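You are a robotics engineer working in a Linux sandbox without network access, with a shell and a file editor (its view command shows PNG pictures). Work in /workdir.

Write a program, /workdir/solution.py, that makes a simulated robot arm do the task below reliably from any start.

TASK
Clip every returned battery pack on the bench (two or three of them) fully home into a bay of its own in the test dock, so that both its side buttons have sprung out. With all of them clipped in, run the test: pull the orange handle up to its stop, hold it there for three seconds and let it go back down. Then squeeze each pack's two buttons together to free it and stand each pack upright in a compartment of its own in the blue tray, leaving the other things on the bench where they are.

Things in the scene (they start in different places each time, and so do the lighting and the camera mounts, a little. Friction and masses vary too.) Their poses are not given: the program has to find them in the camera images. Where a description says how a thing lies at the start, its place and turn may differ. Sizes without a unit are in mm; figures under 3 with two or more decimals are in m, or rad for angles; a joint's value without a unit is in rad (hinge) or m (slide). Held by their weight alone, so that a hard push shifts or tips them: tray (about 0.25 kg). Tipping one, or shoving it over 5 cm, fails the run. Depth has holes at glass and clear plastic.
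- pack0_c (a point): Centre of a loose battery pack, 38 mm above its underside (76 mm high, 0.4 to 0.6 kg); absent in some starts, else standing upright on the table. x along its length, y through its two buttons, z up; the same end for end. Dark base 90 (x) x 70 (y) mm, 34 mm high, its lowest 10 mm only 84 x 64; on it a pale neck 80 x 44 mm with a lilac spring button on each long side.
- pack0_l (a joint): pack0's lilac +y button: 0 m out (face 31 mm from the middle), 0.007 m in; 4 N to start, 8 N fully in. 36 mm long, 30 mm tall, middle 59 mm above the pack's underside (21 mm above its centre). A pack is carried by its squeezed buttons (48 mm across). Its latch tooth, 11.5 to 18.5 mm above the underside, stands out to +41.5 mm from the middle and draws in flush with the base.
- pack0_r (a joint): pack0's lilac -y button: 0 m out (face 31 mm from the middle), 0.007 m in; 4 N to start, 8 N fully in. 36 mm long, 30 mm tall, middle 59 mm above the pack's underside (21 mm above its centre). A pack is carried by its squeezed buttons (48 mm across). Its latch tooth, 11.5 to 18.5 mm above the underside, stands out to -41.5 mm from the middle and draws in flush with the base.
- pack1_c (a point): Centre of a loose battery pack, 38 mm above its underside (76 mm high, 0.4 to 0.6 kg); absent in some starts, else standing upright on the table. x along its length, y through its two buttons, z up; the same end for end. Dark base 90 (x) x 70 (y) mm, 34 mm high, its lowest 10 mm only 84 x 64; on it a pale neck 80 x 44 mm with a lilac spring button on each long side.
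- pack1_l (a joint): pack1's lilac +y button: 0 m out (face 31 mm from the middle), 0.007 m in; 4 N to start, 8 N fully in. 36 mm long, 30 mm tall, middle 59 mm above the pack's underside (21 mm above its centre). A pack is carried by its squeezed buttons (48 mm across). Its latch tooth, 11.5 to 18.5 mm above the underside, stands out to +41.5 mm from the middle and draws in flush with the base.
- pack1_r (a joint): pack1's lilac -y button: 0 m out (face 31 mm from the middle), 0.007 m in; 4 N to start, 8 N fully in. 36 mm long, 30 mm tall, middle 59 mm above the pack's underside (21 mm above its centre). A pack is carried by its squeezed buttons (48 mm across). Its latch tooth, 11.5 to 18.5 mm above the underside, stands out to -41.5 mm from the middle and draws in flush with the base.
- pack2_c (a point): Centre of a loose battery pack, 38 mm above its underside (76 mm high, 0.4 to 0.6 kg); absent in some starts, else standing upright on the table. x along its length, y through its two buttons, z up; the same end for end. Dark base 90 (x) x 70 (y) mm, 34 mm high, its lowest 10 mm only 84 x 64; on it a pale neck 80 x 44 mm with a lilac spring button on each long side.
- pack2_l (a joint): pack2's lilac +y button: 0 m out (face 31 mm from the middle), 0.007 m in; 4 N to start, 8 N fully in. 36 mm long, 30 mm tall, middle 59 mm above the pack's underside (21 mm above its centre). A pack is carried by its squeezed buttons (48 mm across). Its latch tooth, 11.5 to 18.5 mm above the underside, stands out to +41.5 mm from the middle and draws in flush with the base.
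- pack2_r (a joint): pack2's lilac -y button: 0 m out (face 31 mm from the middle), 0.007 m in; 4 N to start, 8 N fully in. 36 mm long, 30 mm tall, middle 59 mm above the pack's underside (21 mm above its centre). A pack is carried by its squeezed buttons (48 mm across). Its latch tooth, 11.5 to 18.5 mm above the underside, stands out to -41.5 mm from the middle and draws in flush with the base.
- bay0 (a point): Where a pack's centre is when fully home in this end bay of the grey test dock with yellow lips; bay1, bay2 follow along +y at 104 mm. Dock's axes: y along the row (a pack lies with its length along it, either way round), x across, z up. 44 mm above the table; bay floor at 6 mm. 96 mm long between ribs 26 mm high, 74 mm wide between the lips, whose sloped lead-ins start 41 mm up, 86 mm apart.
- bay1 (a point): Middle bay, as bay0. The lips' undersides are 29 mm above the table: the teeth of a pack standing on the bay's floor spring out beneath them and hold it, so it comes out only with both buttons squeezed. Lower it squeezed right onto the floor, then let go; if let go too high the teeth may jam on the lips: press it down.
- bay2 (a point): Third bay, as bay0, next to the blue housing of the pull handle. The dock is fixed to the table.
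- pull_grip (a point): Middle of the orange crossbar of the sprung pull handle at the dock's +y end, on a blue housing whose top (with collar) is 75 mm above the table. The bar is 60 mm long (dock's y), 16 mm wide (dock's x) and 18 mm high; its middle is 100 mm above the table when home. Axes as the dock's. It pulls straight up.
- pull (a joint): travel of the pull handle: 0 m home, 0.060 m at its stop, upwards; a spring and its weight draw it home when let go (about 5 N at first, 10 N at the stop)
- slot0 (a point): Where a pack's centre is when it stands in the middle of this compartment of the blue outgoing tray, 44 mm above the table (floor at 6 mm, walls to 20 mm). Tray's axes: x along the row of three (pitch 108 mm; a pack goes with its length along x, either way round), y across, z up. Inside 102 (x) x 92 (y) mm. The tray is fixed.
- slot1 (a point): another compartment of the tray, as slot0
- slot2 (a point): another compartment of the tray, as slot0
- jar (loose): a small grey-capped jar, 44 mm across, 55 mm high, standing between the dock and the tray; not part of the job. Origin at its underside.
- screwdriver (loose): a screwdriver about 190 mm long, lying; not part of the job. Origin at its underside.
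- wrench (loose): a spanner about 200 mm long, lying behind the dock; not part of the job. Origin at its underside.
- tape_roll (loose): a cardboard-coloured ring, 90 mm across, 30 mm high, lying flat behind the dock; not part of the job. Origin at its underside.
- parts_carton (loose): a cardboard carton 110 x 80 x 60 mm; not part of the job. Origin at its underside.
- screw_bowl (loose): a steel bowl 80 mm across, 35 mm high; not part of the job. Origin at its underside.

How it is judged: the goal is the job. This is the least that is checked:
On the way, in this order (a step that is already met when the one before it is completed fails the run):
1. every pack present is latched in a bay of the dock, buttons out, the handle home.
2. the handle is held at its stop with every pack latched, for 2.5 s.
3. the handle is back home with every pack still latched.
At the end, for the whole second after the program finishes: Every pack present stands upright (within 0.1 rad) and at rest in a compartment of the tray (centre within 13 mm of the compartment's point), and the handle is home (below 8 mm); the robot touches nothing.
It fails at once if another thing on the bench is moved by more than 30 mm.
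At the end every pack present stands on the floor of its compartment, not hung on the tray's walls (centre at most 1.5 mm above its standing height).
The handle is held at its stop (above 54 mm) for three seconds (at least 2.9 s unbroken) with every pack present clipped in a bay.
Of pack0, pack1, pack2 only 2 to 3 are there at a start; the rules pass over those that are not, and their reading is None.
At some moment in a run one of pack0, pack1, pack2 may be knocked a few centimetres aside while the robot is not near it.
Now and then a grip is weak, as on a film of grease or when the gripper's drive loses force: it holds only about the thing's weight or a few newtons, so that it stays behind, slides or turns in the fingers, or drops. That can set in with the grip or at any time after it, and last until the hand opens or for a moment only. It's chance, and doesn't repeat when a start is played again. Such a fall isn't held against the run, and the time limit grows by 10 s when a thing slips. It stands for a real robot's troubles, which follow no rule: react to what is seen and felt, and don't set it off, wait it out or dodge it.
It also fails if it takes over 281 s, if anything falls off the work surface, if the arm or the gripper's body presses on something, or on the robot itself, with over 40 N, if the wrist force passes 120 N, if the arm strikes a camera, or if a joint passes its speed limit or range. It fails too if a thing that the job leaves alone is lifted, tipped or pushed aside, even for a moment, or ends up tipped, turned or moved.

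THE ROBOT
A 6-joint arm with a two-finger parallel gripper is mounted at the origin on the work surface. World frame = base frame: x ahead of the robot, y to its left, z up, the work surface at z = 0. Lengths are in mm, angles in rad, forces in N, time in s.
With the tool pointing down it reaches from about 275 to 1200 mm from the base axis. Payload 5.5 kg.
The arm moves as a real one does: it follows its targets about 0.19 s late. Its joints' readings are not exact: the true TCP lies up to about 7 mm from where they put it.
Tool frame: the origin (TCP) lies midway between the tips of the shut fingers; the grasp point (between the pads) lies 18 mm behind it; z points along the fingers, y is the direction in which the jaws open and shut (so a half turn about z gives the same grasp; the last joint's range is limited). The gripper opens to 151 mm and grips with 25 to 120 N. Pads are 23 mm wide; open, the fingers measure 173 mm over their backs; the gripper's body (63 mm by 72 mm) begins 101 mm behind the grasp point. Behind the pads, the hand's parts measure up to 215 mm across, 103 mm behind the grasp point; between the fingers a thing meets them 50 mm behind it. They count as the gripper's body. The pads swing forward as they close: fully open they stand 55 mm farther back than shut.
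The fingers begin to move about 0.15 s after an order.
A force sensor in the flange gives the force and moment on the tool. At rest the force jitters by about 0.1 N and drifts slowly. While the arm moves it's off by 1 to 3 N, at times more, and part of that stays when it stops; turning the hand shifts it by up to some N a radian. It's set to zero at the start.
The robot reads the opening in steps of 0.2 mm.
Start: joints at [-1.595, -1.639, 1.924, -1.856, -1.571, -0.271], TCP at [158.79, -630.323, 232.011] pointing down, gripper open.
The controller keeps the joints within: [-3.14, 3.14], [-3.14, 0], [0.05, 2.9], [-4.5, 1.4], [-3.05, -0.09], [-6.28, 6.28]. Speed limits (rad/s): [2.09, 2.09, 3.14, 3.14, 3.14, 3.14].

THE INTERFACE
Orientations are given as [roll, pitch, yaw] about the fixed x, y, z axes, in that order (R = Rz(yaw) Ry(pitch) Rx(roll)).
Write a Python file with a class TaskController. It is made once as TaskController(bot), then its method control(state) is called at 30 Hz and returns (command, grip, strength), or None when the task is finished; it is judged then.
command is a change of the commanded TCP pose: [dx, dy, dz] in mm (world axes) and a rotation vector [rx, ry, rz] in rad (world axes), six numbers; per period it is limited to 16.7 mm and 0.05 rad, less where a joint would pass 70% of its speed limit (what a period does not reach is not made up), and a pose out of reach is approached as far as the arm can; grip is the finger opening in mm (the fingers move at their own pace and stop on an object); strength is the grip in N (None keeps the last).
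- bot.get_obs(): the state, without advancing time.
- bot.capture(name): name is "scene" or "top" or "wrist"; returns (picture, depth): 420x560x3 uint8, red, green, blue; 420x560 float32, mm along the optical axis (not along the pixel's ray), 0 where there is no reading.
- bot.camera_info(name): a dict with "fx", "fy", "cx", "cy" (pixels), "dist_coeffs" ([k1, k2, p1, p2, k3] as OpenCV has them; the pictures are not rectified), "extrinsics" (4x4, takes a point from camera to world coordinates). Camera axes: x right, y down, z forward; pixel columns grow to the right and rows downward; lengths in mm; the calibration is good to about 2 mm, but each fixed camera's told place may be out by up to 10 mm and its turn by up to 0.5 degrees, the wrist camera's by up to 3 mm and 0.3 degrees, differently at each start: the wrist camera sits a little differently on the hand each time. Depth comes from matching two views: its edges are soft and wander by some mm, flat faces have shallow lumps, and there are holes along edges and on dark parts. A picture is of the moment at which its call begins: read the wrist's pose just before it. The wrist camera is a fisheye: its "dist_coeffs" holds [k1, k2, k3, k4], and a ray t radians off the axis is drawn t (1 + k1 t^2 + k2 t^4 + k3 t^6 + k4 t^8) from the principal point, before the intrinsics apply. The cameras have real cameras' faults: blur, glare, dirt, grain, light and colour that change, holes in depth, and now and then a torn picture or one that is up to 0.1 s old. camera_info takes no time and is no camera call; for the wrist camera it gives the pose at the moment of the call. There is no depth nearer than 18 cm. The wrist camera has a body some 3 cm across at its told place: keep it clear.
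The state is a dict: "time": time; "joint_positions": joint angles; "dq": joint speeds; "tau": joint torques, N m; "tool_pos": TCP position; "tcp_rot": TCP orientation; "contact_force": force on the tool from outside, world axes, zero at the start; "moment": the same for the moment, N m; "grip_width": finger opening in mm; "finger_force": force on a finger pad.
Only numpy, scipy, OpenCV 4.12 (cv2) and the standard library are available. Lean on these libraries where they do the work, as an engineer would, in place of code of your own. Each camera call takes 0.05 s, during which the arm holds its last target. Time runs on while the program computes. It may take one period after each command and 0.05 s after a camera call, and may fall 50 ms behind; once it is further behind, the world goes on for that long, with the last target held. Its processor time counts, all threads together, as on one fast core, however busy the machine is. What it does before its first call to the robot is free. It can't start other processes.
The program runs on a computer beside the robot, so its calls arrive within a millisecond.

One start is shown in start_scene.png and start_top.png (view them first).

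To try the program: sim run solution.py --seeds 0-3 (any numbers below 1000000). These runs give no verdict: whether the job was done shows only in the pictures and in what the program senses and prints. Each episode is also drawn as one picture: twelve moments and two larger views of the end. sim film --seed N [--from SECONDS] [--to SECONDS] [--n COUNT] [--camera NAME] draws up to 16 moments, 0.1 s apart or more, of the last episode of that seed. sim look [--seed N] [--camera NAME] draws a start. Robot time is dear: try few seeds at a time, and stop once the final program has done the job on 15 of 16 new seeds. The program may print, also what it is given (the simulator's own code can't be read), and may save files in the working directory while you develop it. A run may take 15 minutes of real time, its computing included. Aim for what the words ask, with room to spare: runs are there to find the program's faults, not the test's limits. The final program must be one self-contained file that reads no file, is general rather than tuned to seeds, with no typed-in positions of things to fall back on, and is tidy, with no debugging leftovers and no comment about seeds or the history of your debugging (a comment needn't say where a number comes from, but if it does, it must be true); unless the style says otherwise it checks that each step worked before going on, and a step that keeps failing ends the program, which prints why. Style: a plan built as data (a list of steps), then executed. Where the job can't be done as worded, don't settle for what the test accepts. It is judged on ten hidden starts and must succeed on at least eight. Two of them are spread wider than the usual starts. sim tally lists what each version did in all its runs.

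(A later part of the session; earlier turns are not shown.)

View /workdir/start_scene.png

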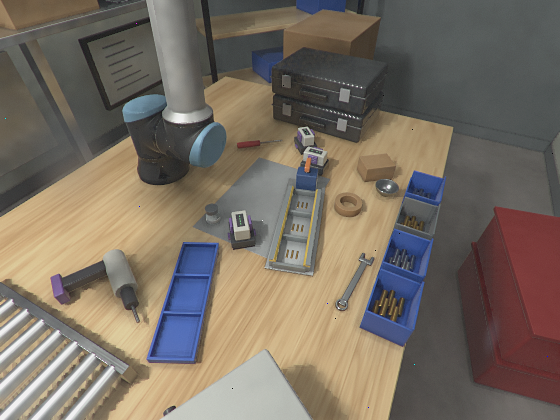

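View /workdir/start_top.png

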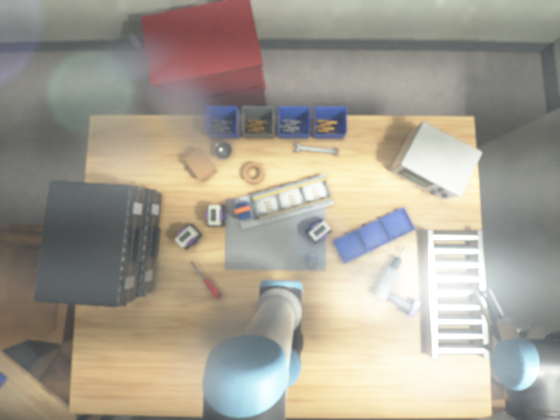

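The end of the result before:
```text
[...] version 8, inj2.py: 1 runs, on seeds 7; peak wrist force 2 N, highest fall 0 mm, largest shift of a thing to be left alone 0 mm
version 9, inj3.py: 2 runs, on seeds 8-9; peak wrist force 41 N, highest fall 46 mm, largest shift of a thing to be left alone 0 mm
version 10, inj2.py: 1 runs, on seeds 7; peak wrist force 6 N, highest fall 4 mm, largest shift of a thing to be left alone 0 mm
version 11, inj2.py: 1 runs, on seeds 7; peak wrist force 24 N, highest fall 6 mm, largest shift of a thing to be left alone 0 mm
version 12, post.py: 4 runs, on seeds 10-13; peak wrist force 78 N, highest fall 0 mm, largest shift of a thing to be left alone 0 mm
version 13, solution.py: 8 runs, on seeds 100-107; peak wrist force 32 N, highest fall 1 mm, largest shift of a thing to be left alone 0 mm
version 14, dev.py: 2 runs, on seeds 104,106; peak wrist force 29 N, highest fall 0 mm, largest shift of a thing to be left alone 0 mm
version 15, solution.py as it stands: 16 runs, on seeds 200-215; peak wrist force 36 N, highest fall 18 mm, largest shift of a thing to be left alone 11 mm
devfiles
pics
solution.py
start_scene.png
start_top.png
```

```bash
cd /workdir; sim tally | tail -3; python3 - <<'E'
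import cv2,glob,numpy as np
T=[]
for s in range(200,216):
    im=cv2.imread(glob.glob(f'pics/film_*_{s}.png')[0]).astype(np.float32)
    a=im[0:225,0:300];b=im[450:675,900:1200]
    a=a/a.mean((0,1));b=b/b.mean((0,1))
    o=np.dstack([a.mean(2),b.mean(2),b.mean(2)])*110
    t=cv2.resize(o[60:200,70:230].clip(0,255).astype(np.uint8),None,fx=3.4,fy=3.4,interpolation=cv2.INTER_CUBIC);cv2.putText(t,str(s),(5,25),0,.9,(0,255,255),2);T.append(t)
cv2.imwrite('devfiles/a.png',np.vstack([np.hstack(T[k:k+4]) for k in range(0,16,4)]))
E
```

View /workdir/devfiles/a.png

```text
version 13, solution.py: 8 runs, on seeds 100-107; peak wrist force 32 N, highest fall 1 mm, largest shift of a thing to be left alone 0 mm
version 14, dev.py: 2 runs, on seeds 104,106; peak wrist force 29 N, highest fall 0 mm, largest shift of a thing to be left alone 0 mm
version 15, solution.py as it stands: 16 runs, on seeds 200-215; peak wrist force 36 N, highest fall 18 mm, largest shift of a thing to be left alone 11 mm
```

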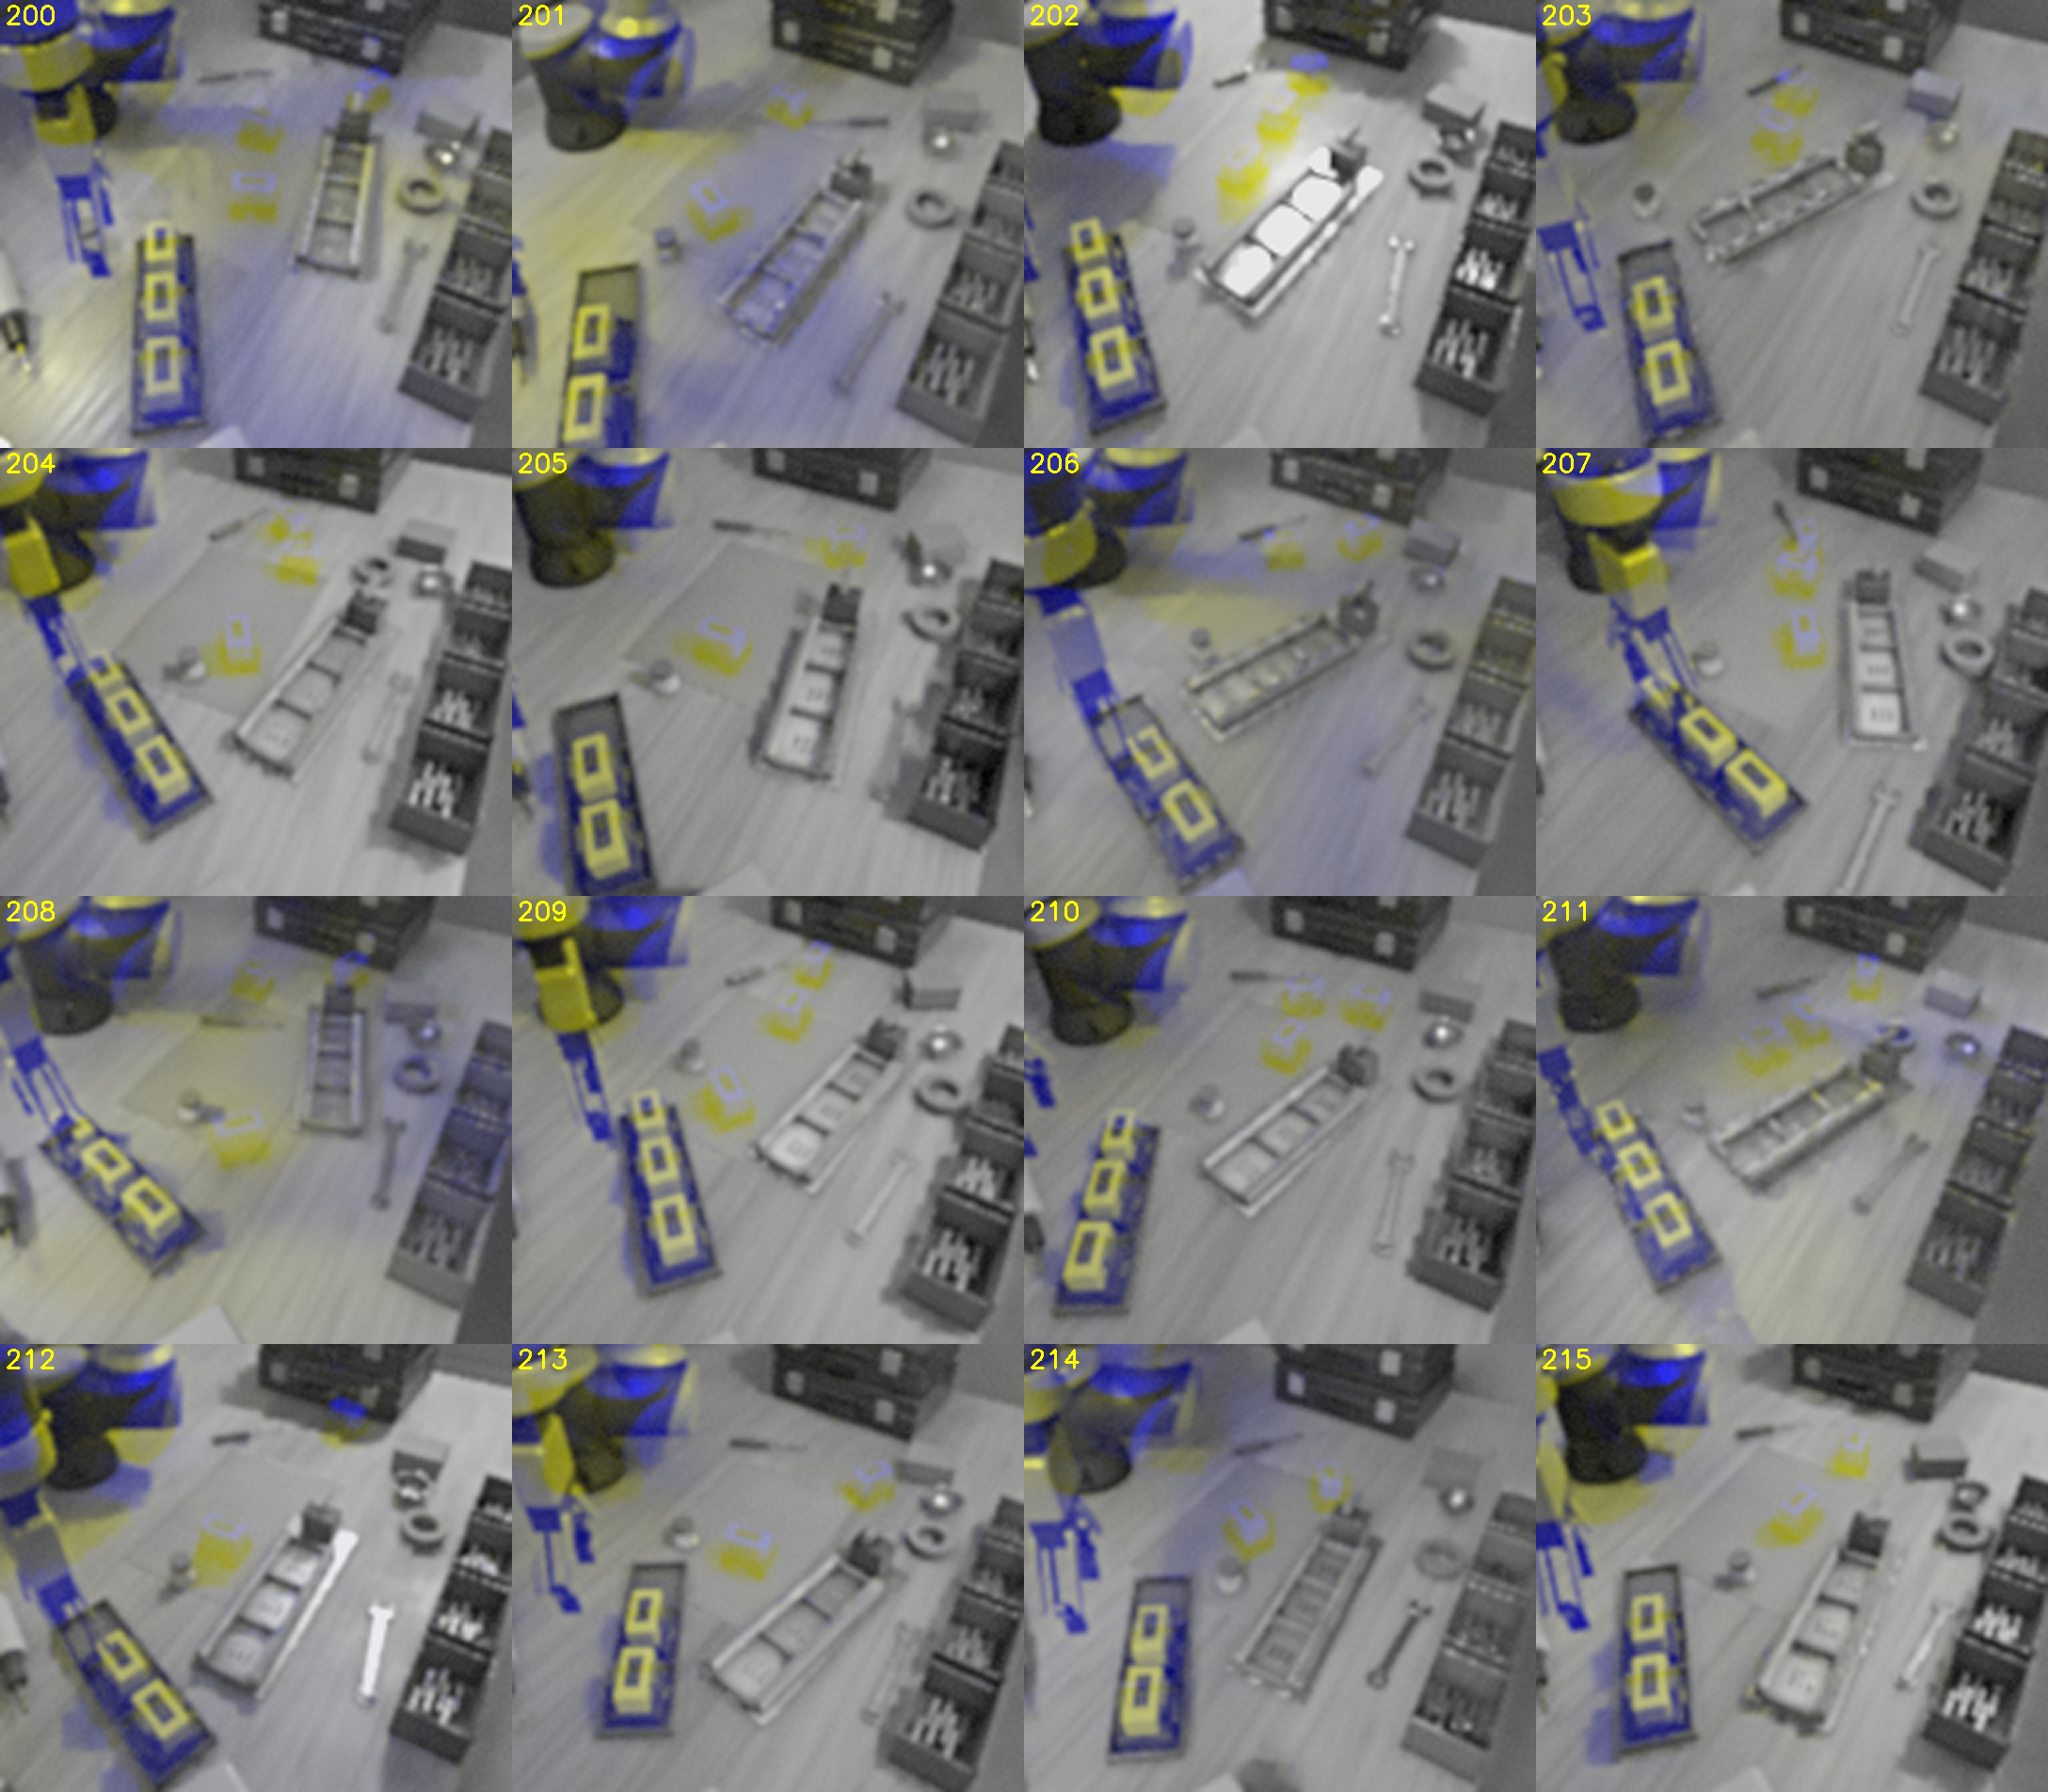

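```bash
cd /workdir; for s in $(seq 200 215); do p=$(sim film --seed $s --n 2 --camera top | awk '{print $NF}'); cp $p devfiles/ft_$s.png; done; python3 -c "
import cv2;print(cv2.imread('devfiles/ft_200.png').shape)"
```

View /workdir/devfiles/ft_207.png

```text
(450, 1200, 3)
```

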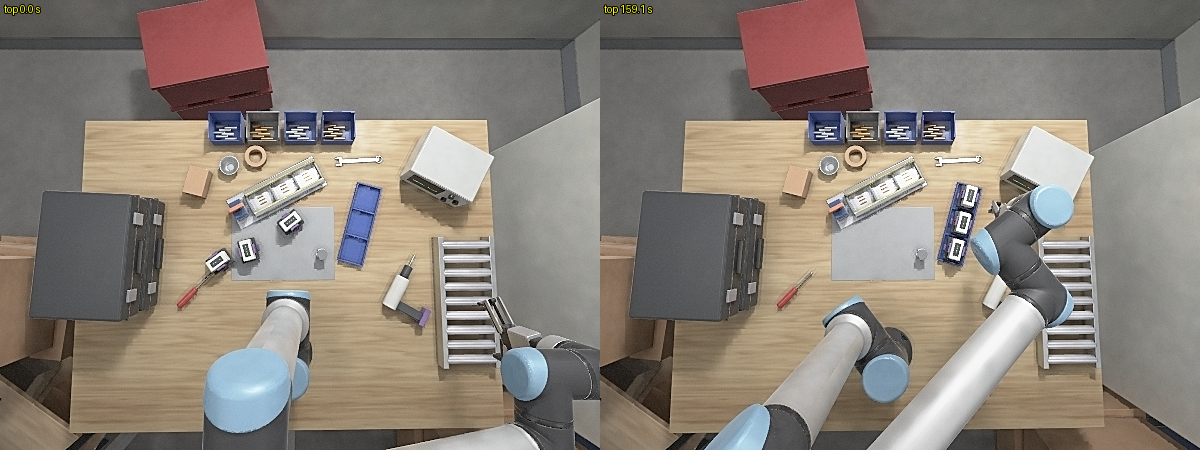

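```bash
cd /workdir; python3 - <<'E'
import cv2,glob,numpy as np
T=[]
for s in range(200,216):
    im=cv2.imread(f'devfiles/ft_{s}.png').astype(np.float32)
    a=im[110:330,160:420,1];b=im[110:330,760:1020,1]
    o=np.dstack([a,b,b]);o=(o-o.mean(2,keepdims=True))*2+o.mean(2,keepdims=True)
    t=cv2.resize(o.clip(0,255).astype(np.uint8),None,fx=2,fy=2,interpolation=cv2.INTER_CUBIC);cv2.putText(t,str(s),(5,25),0,.9,(0,0,255),2);T.append(t)
cv2.imwrite('devfiles/a.png',np.vstack([np.hstack(T[k:k+4]) for k in range(0,16,4)]))
E
```

View /workdir/devfiles/a.png

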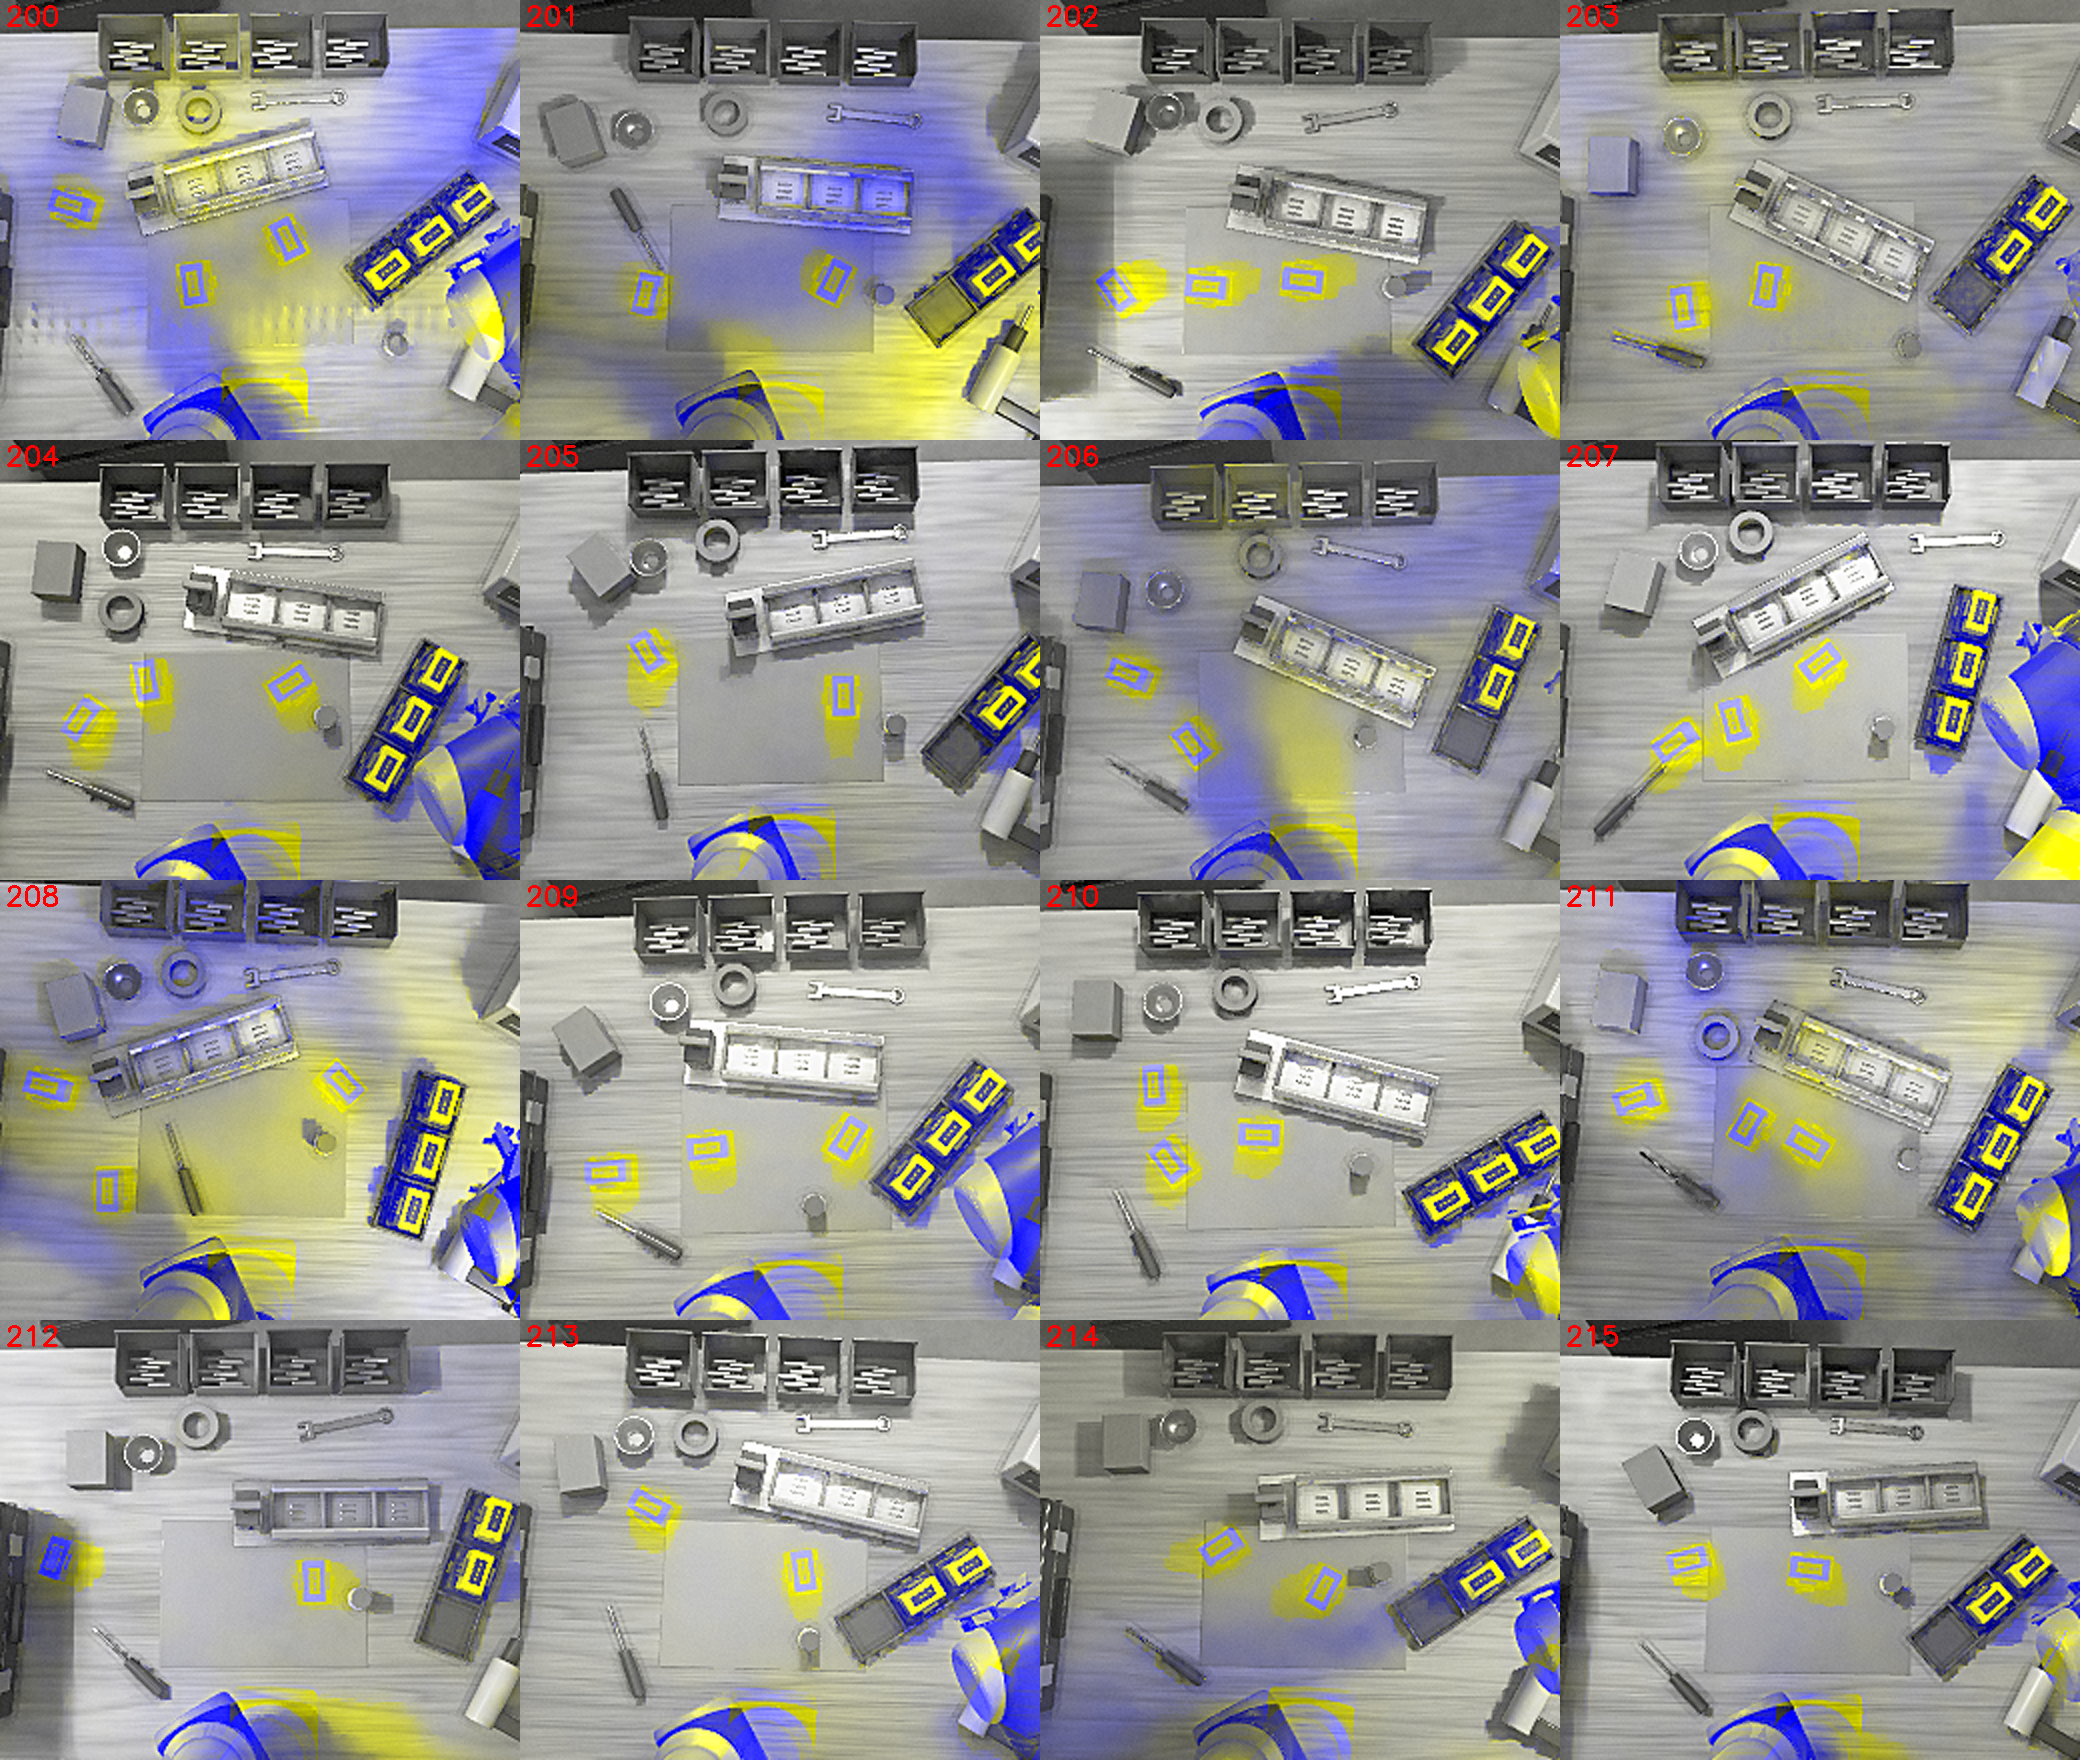

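```bash
cd /workdir; python3 - <<'E'
import cv2,numpy as np
im=cv2.imread('devfiles/ft_203.png');cv2.imwrite('devfiles/a.png',cv2.resize(np.hstack([im[230:320,170:360],im[230:320,770:960]]),None,fx=5,fy=5,interpolation=cv2.INTER_CUBIC))
E
cp $(sim film --seed 212 --from 28.5 --to 38 --n 16 --camera wrist | awk '{print $NF}') devfiles/b.png;  cp $(sim film --seed 208 --from 28 --to 38 --n 16 --camera wrist | awk '{print $NF}') devfiles/c.png
```

View /workdir/devfiles/a.png

View /workdir/devfiles/b.png

View /workdir/devfiles/c.png

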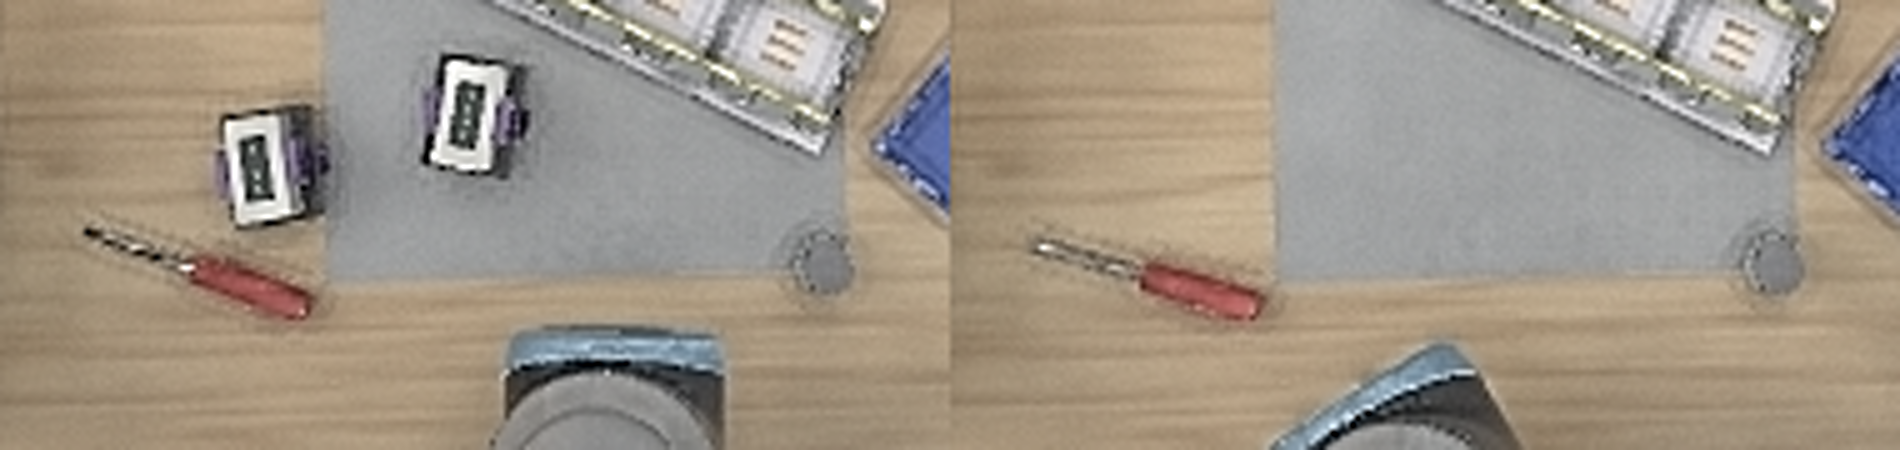

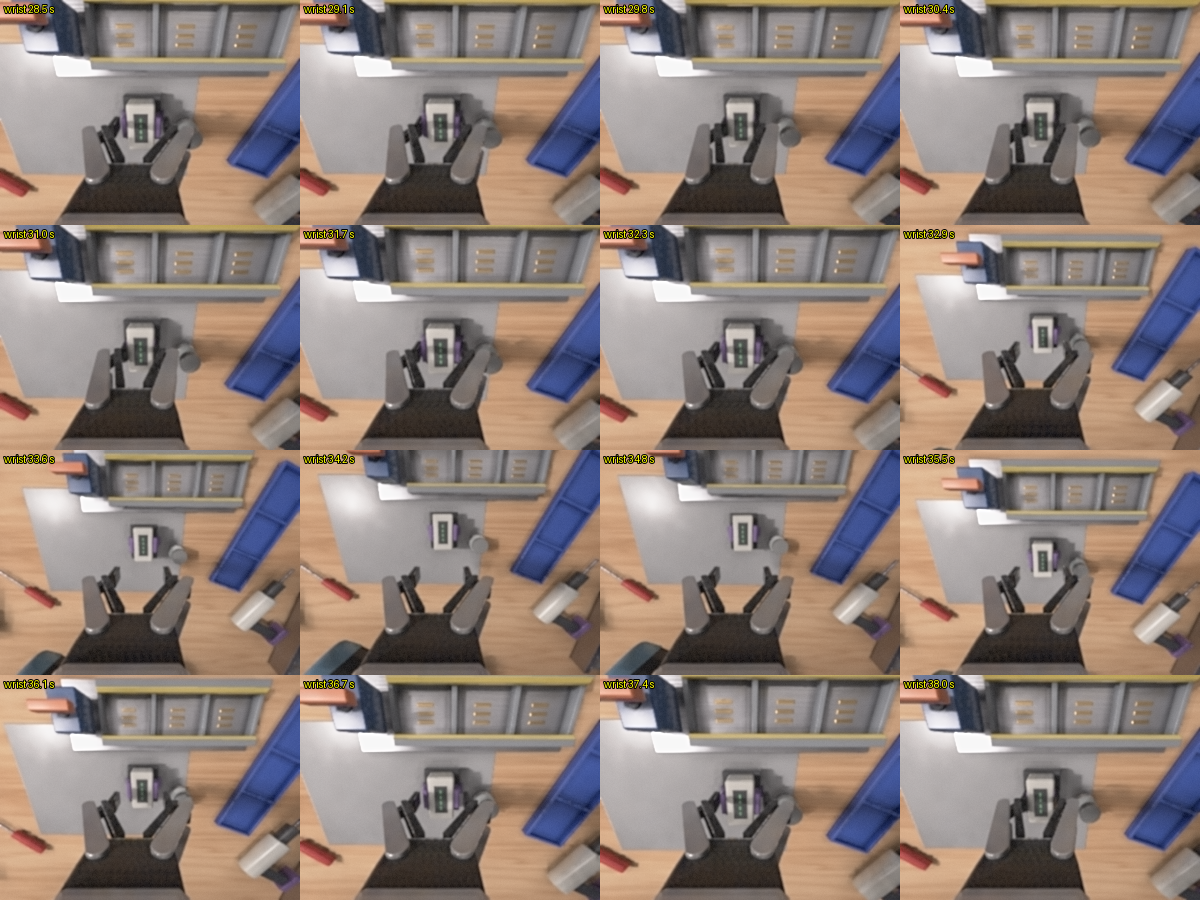

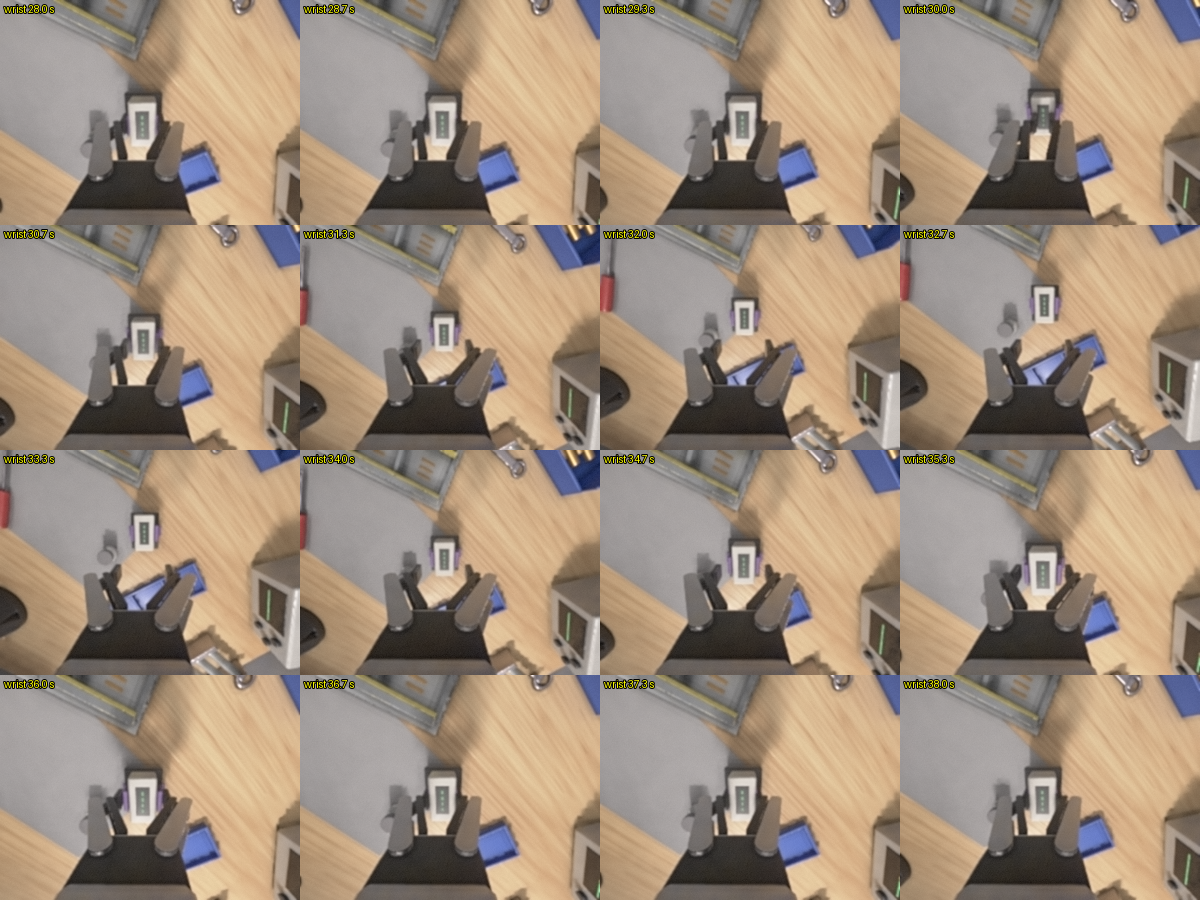

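```bash
cd /workdir; cp $(sim film --seed 203 --from 0 --to 48 --n 16 --camera scene | awk '{print $NF}') devfiles/b.png; python3 - <<'E'
import cv2,numpy as np
im=cv2.imread('devfiles/b.png');T=[]
for r in range(4):
    T.append(np.hstack([cv2.resize(np.vstack([im[r*225:r*225+12,c*300:c*300+70],im[r*225+60:r*225+115,c*300+120:c*300+190]]),None,fx=6,fy=6,interpolation=cv2.INTER_CUBIC) for c in range(4)]))
cv2.imwrite('devfiles/a.png',np.vstack(T))
E
```

View /workdir/devfiles/a.png

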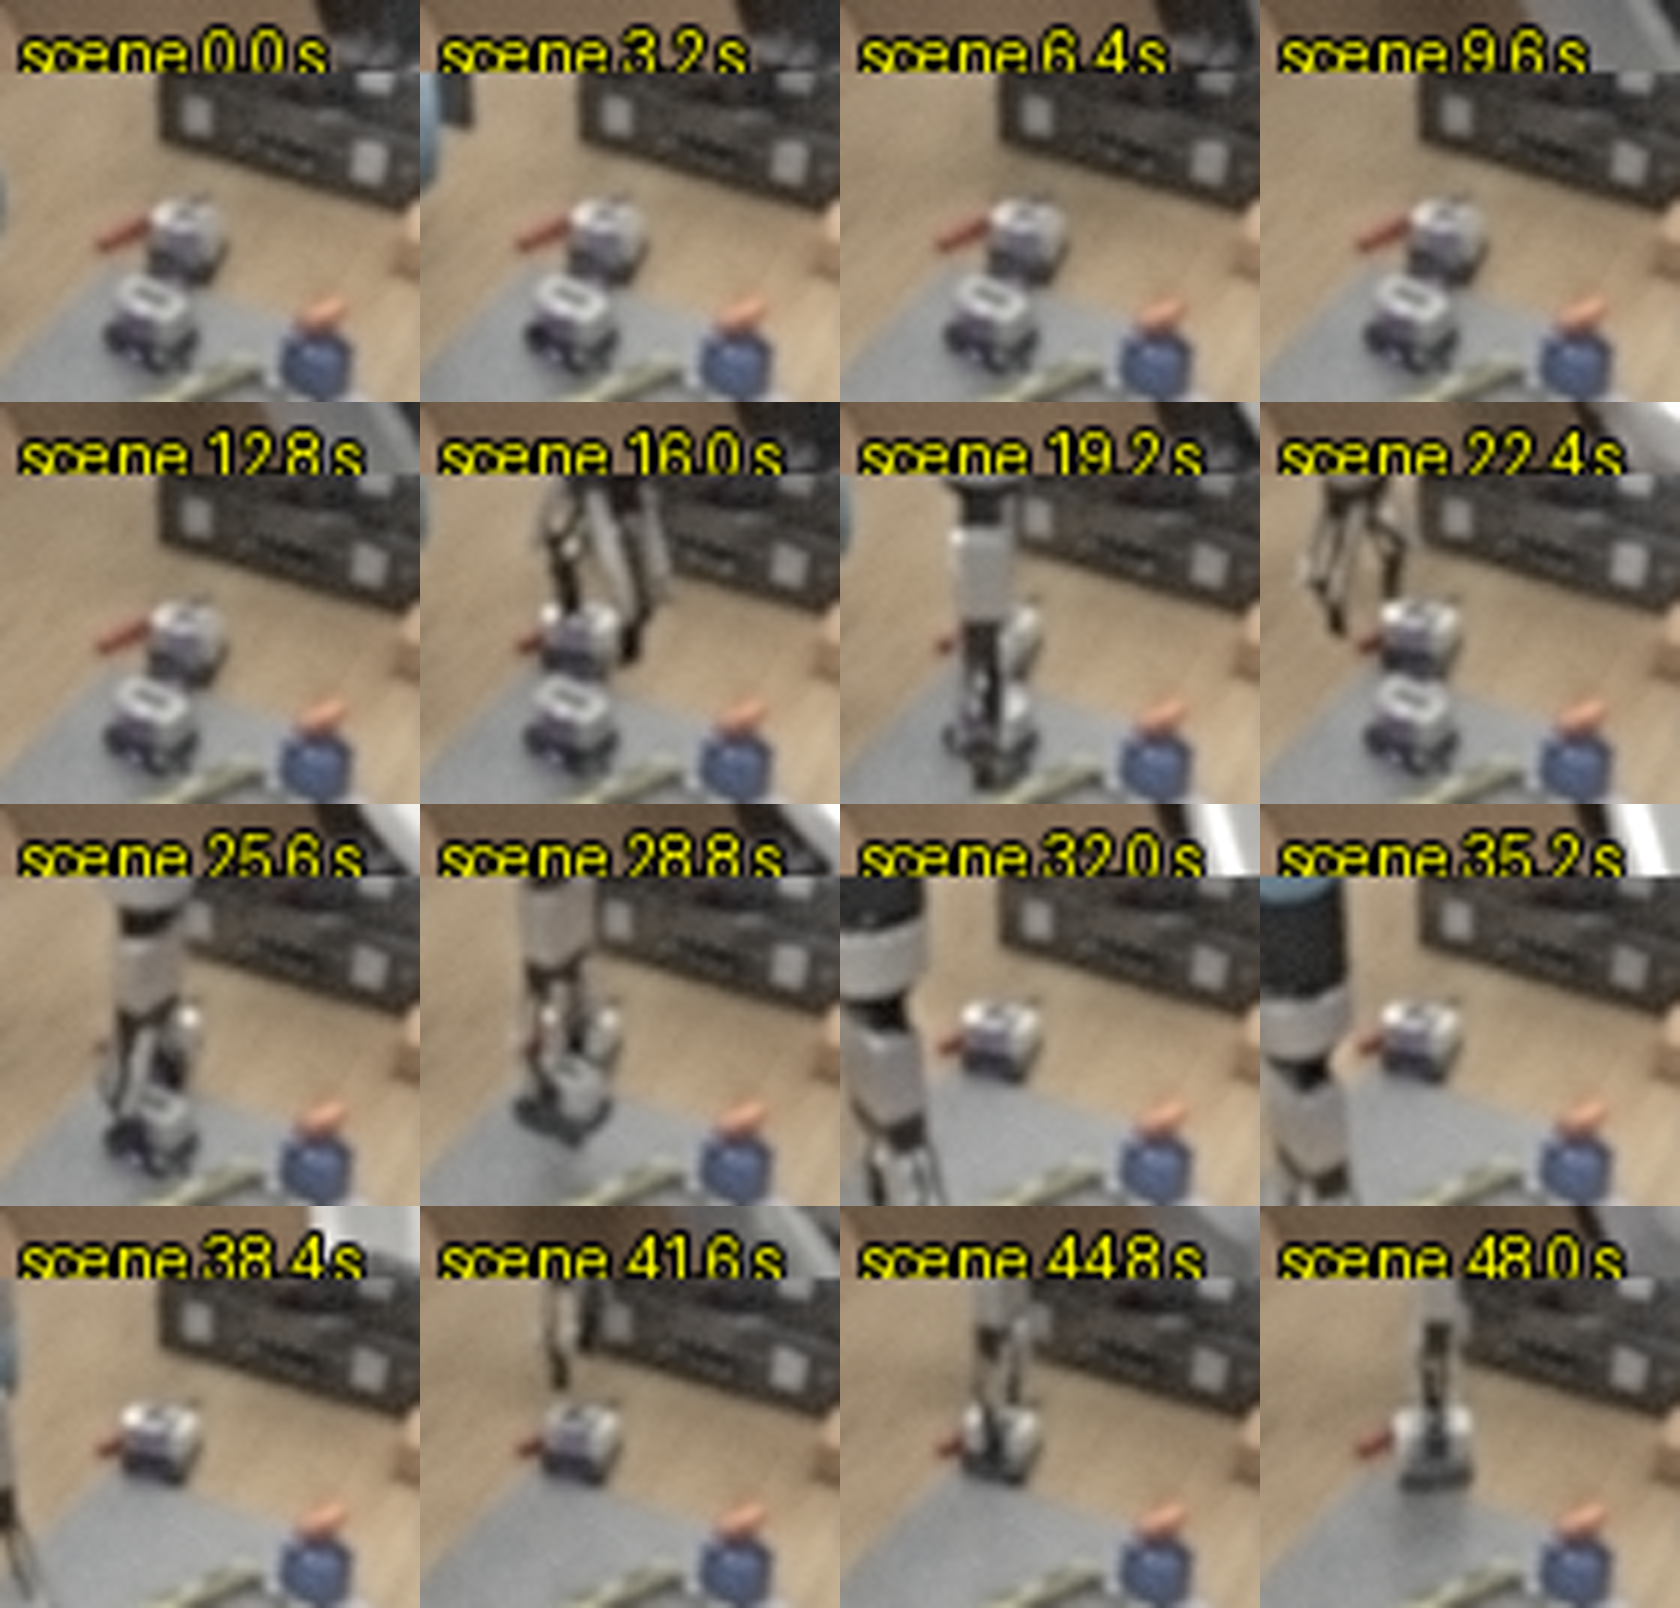

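```bash
cd /workdir; cp $(sim film --seed 203 --from 12.8 --to 38 --n 2 --camera top | awk '{print $NF}') devfiles/b.png; python3 - <<'E'
import cv2,numpy as np
a=cv2.imread('devfiles/b.png');b=cv2.imread('devfiles/ft_203.png')
c=lambda im,o:cv2.resize(im[235:305,175+o:255+o],None,fx=6,fy=6,interpolation=cv2.INTER_CUBIC)
o=np.hstack([c(b,0),c(a,0),c(a,600),c(b,600)]);o[::42,::3]=255
cv2.imwrite('devfiles/a.png',o)
E
```

View /workdir/devfiles/a.png

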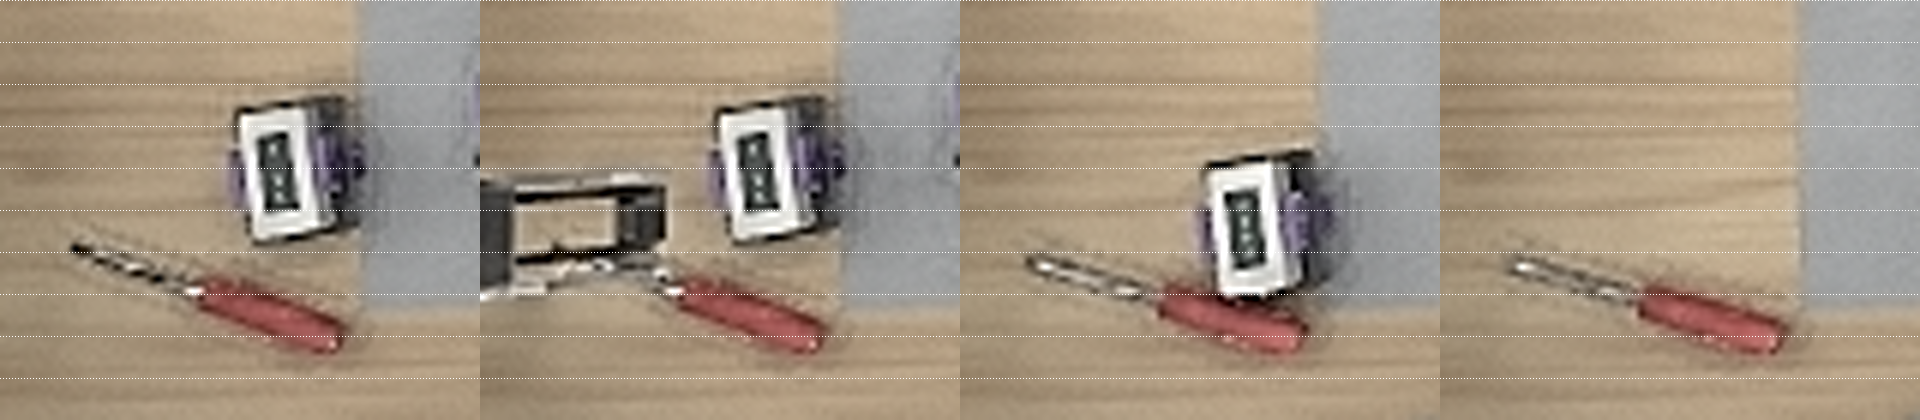

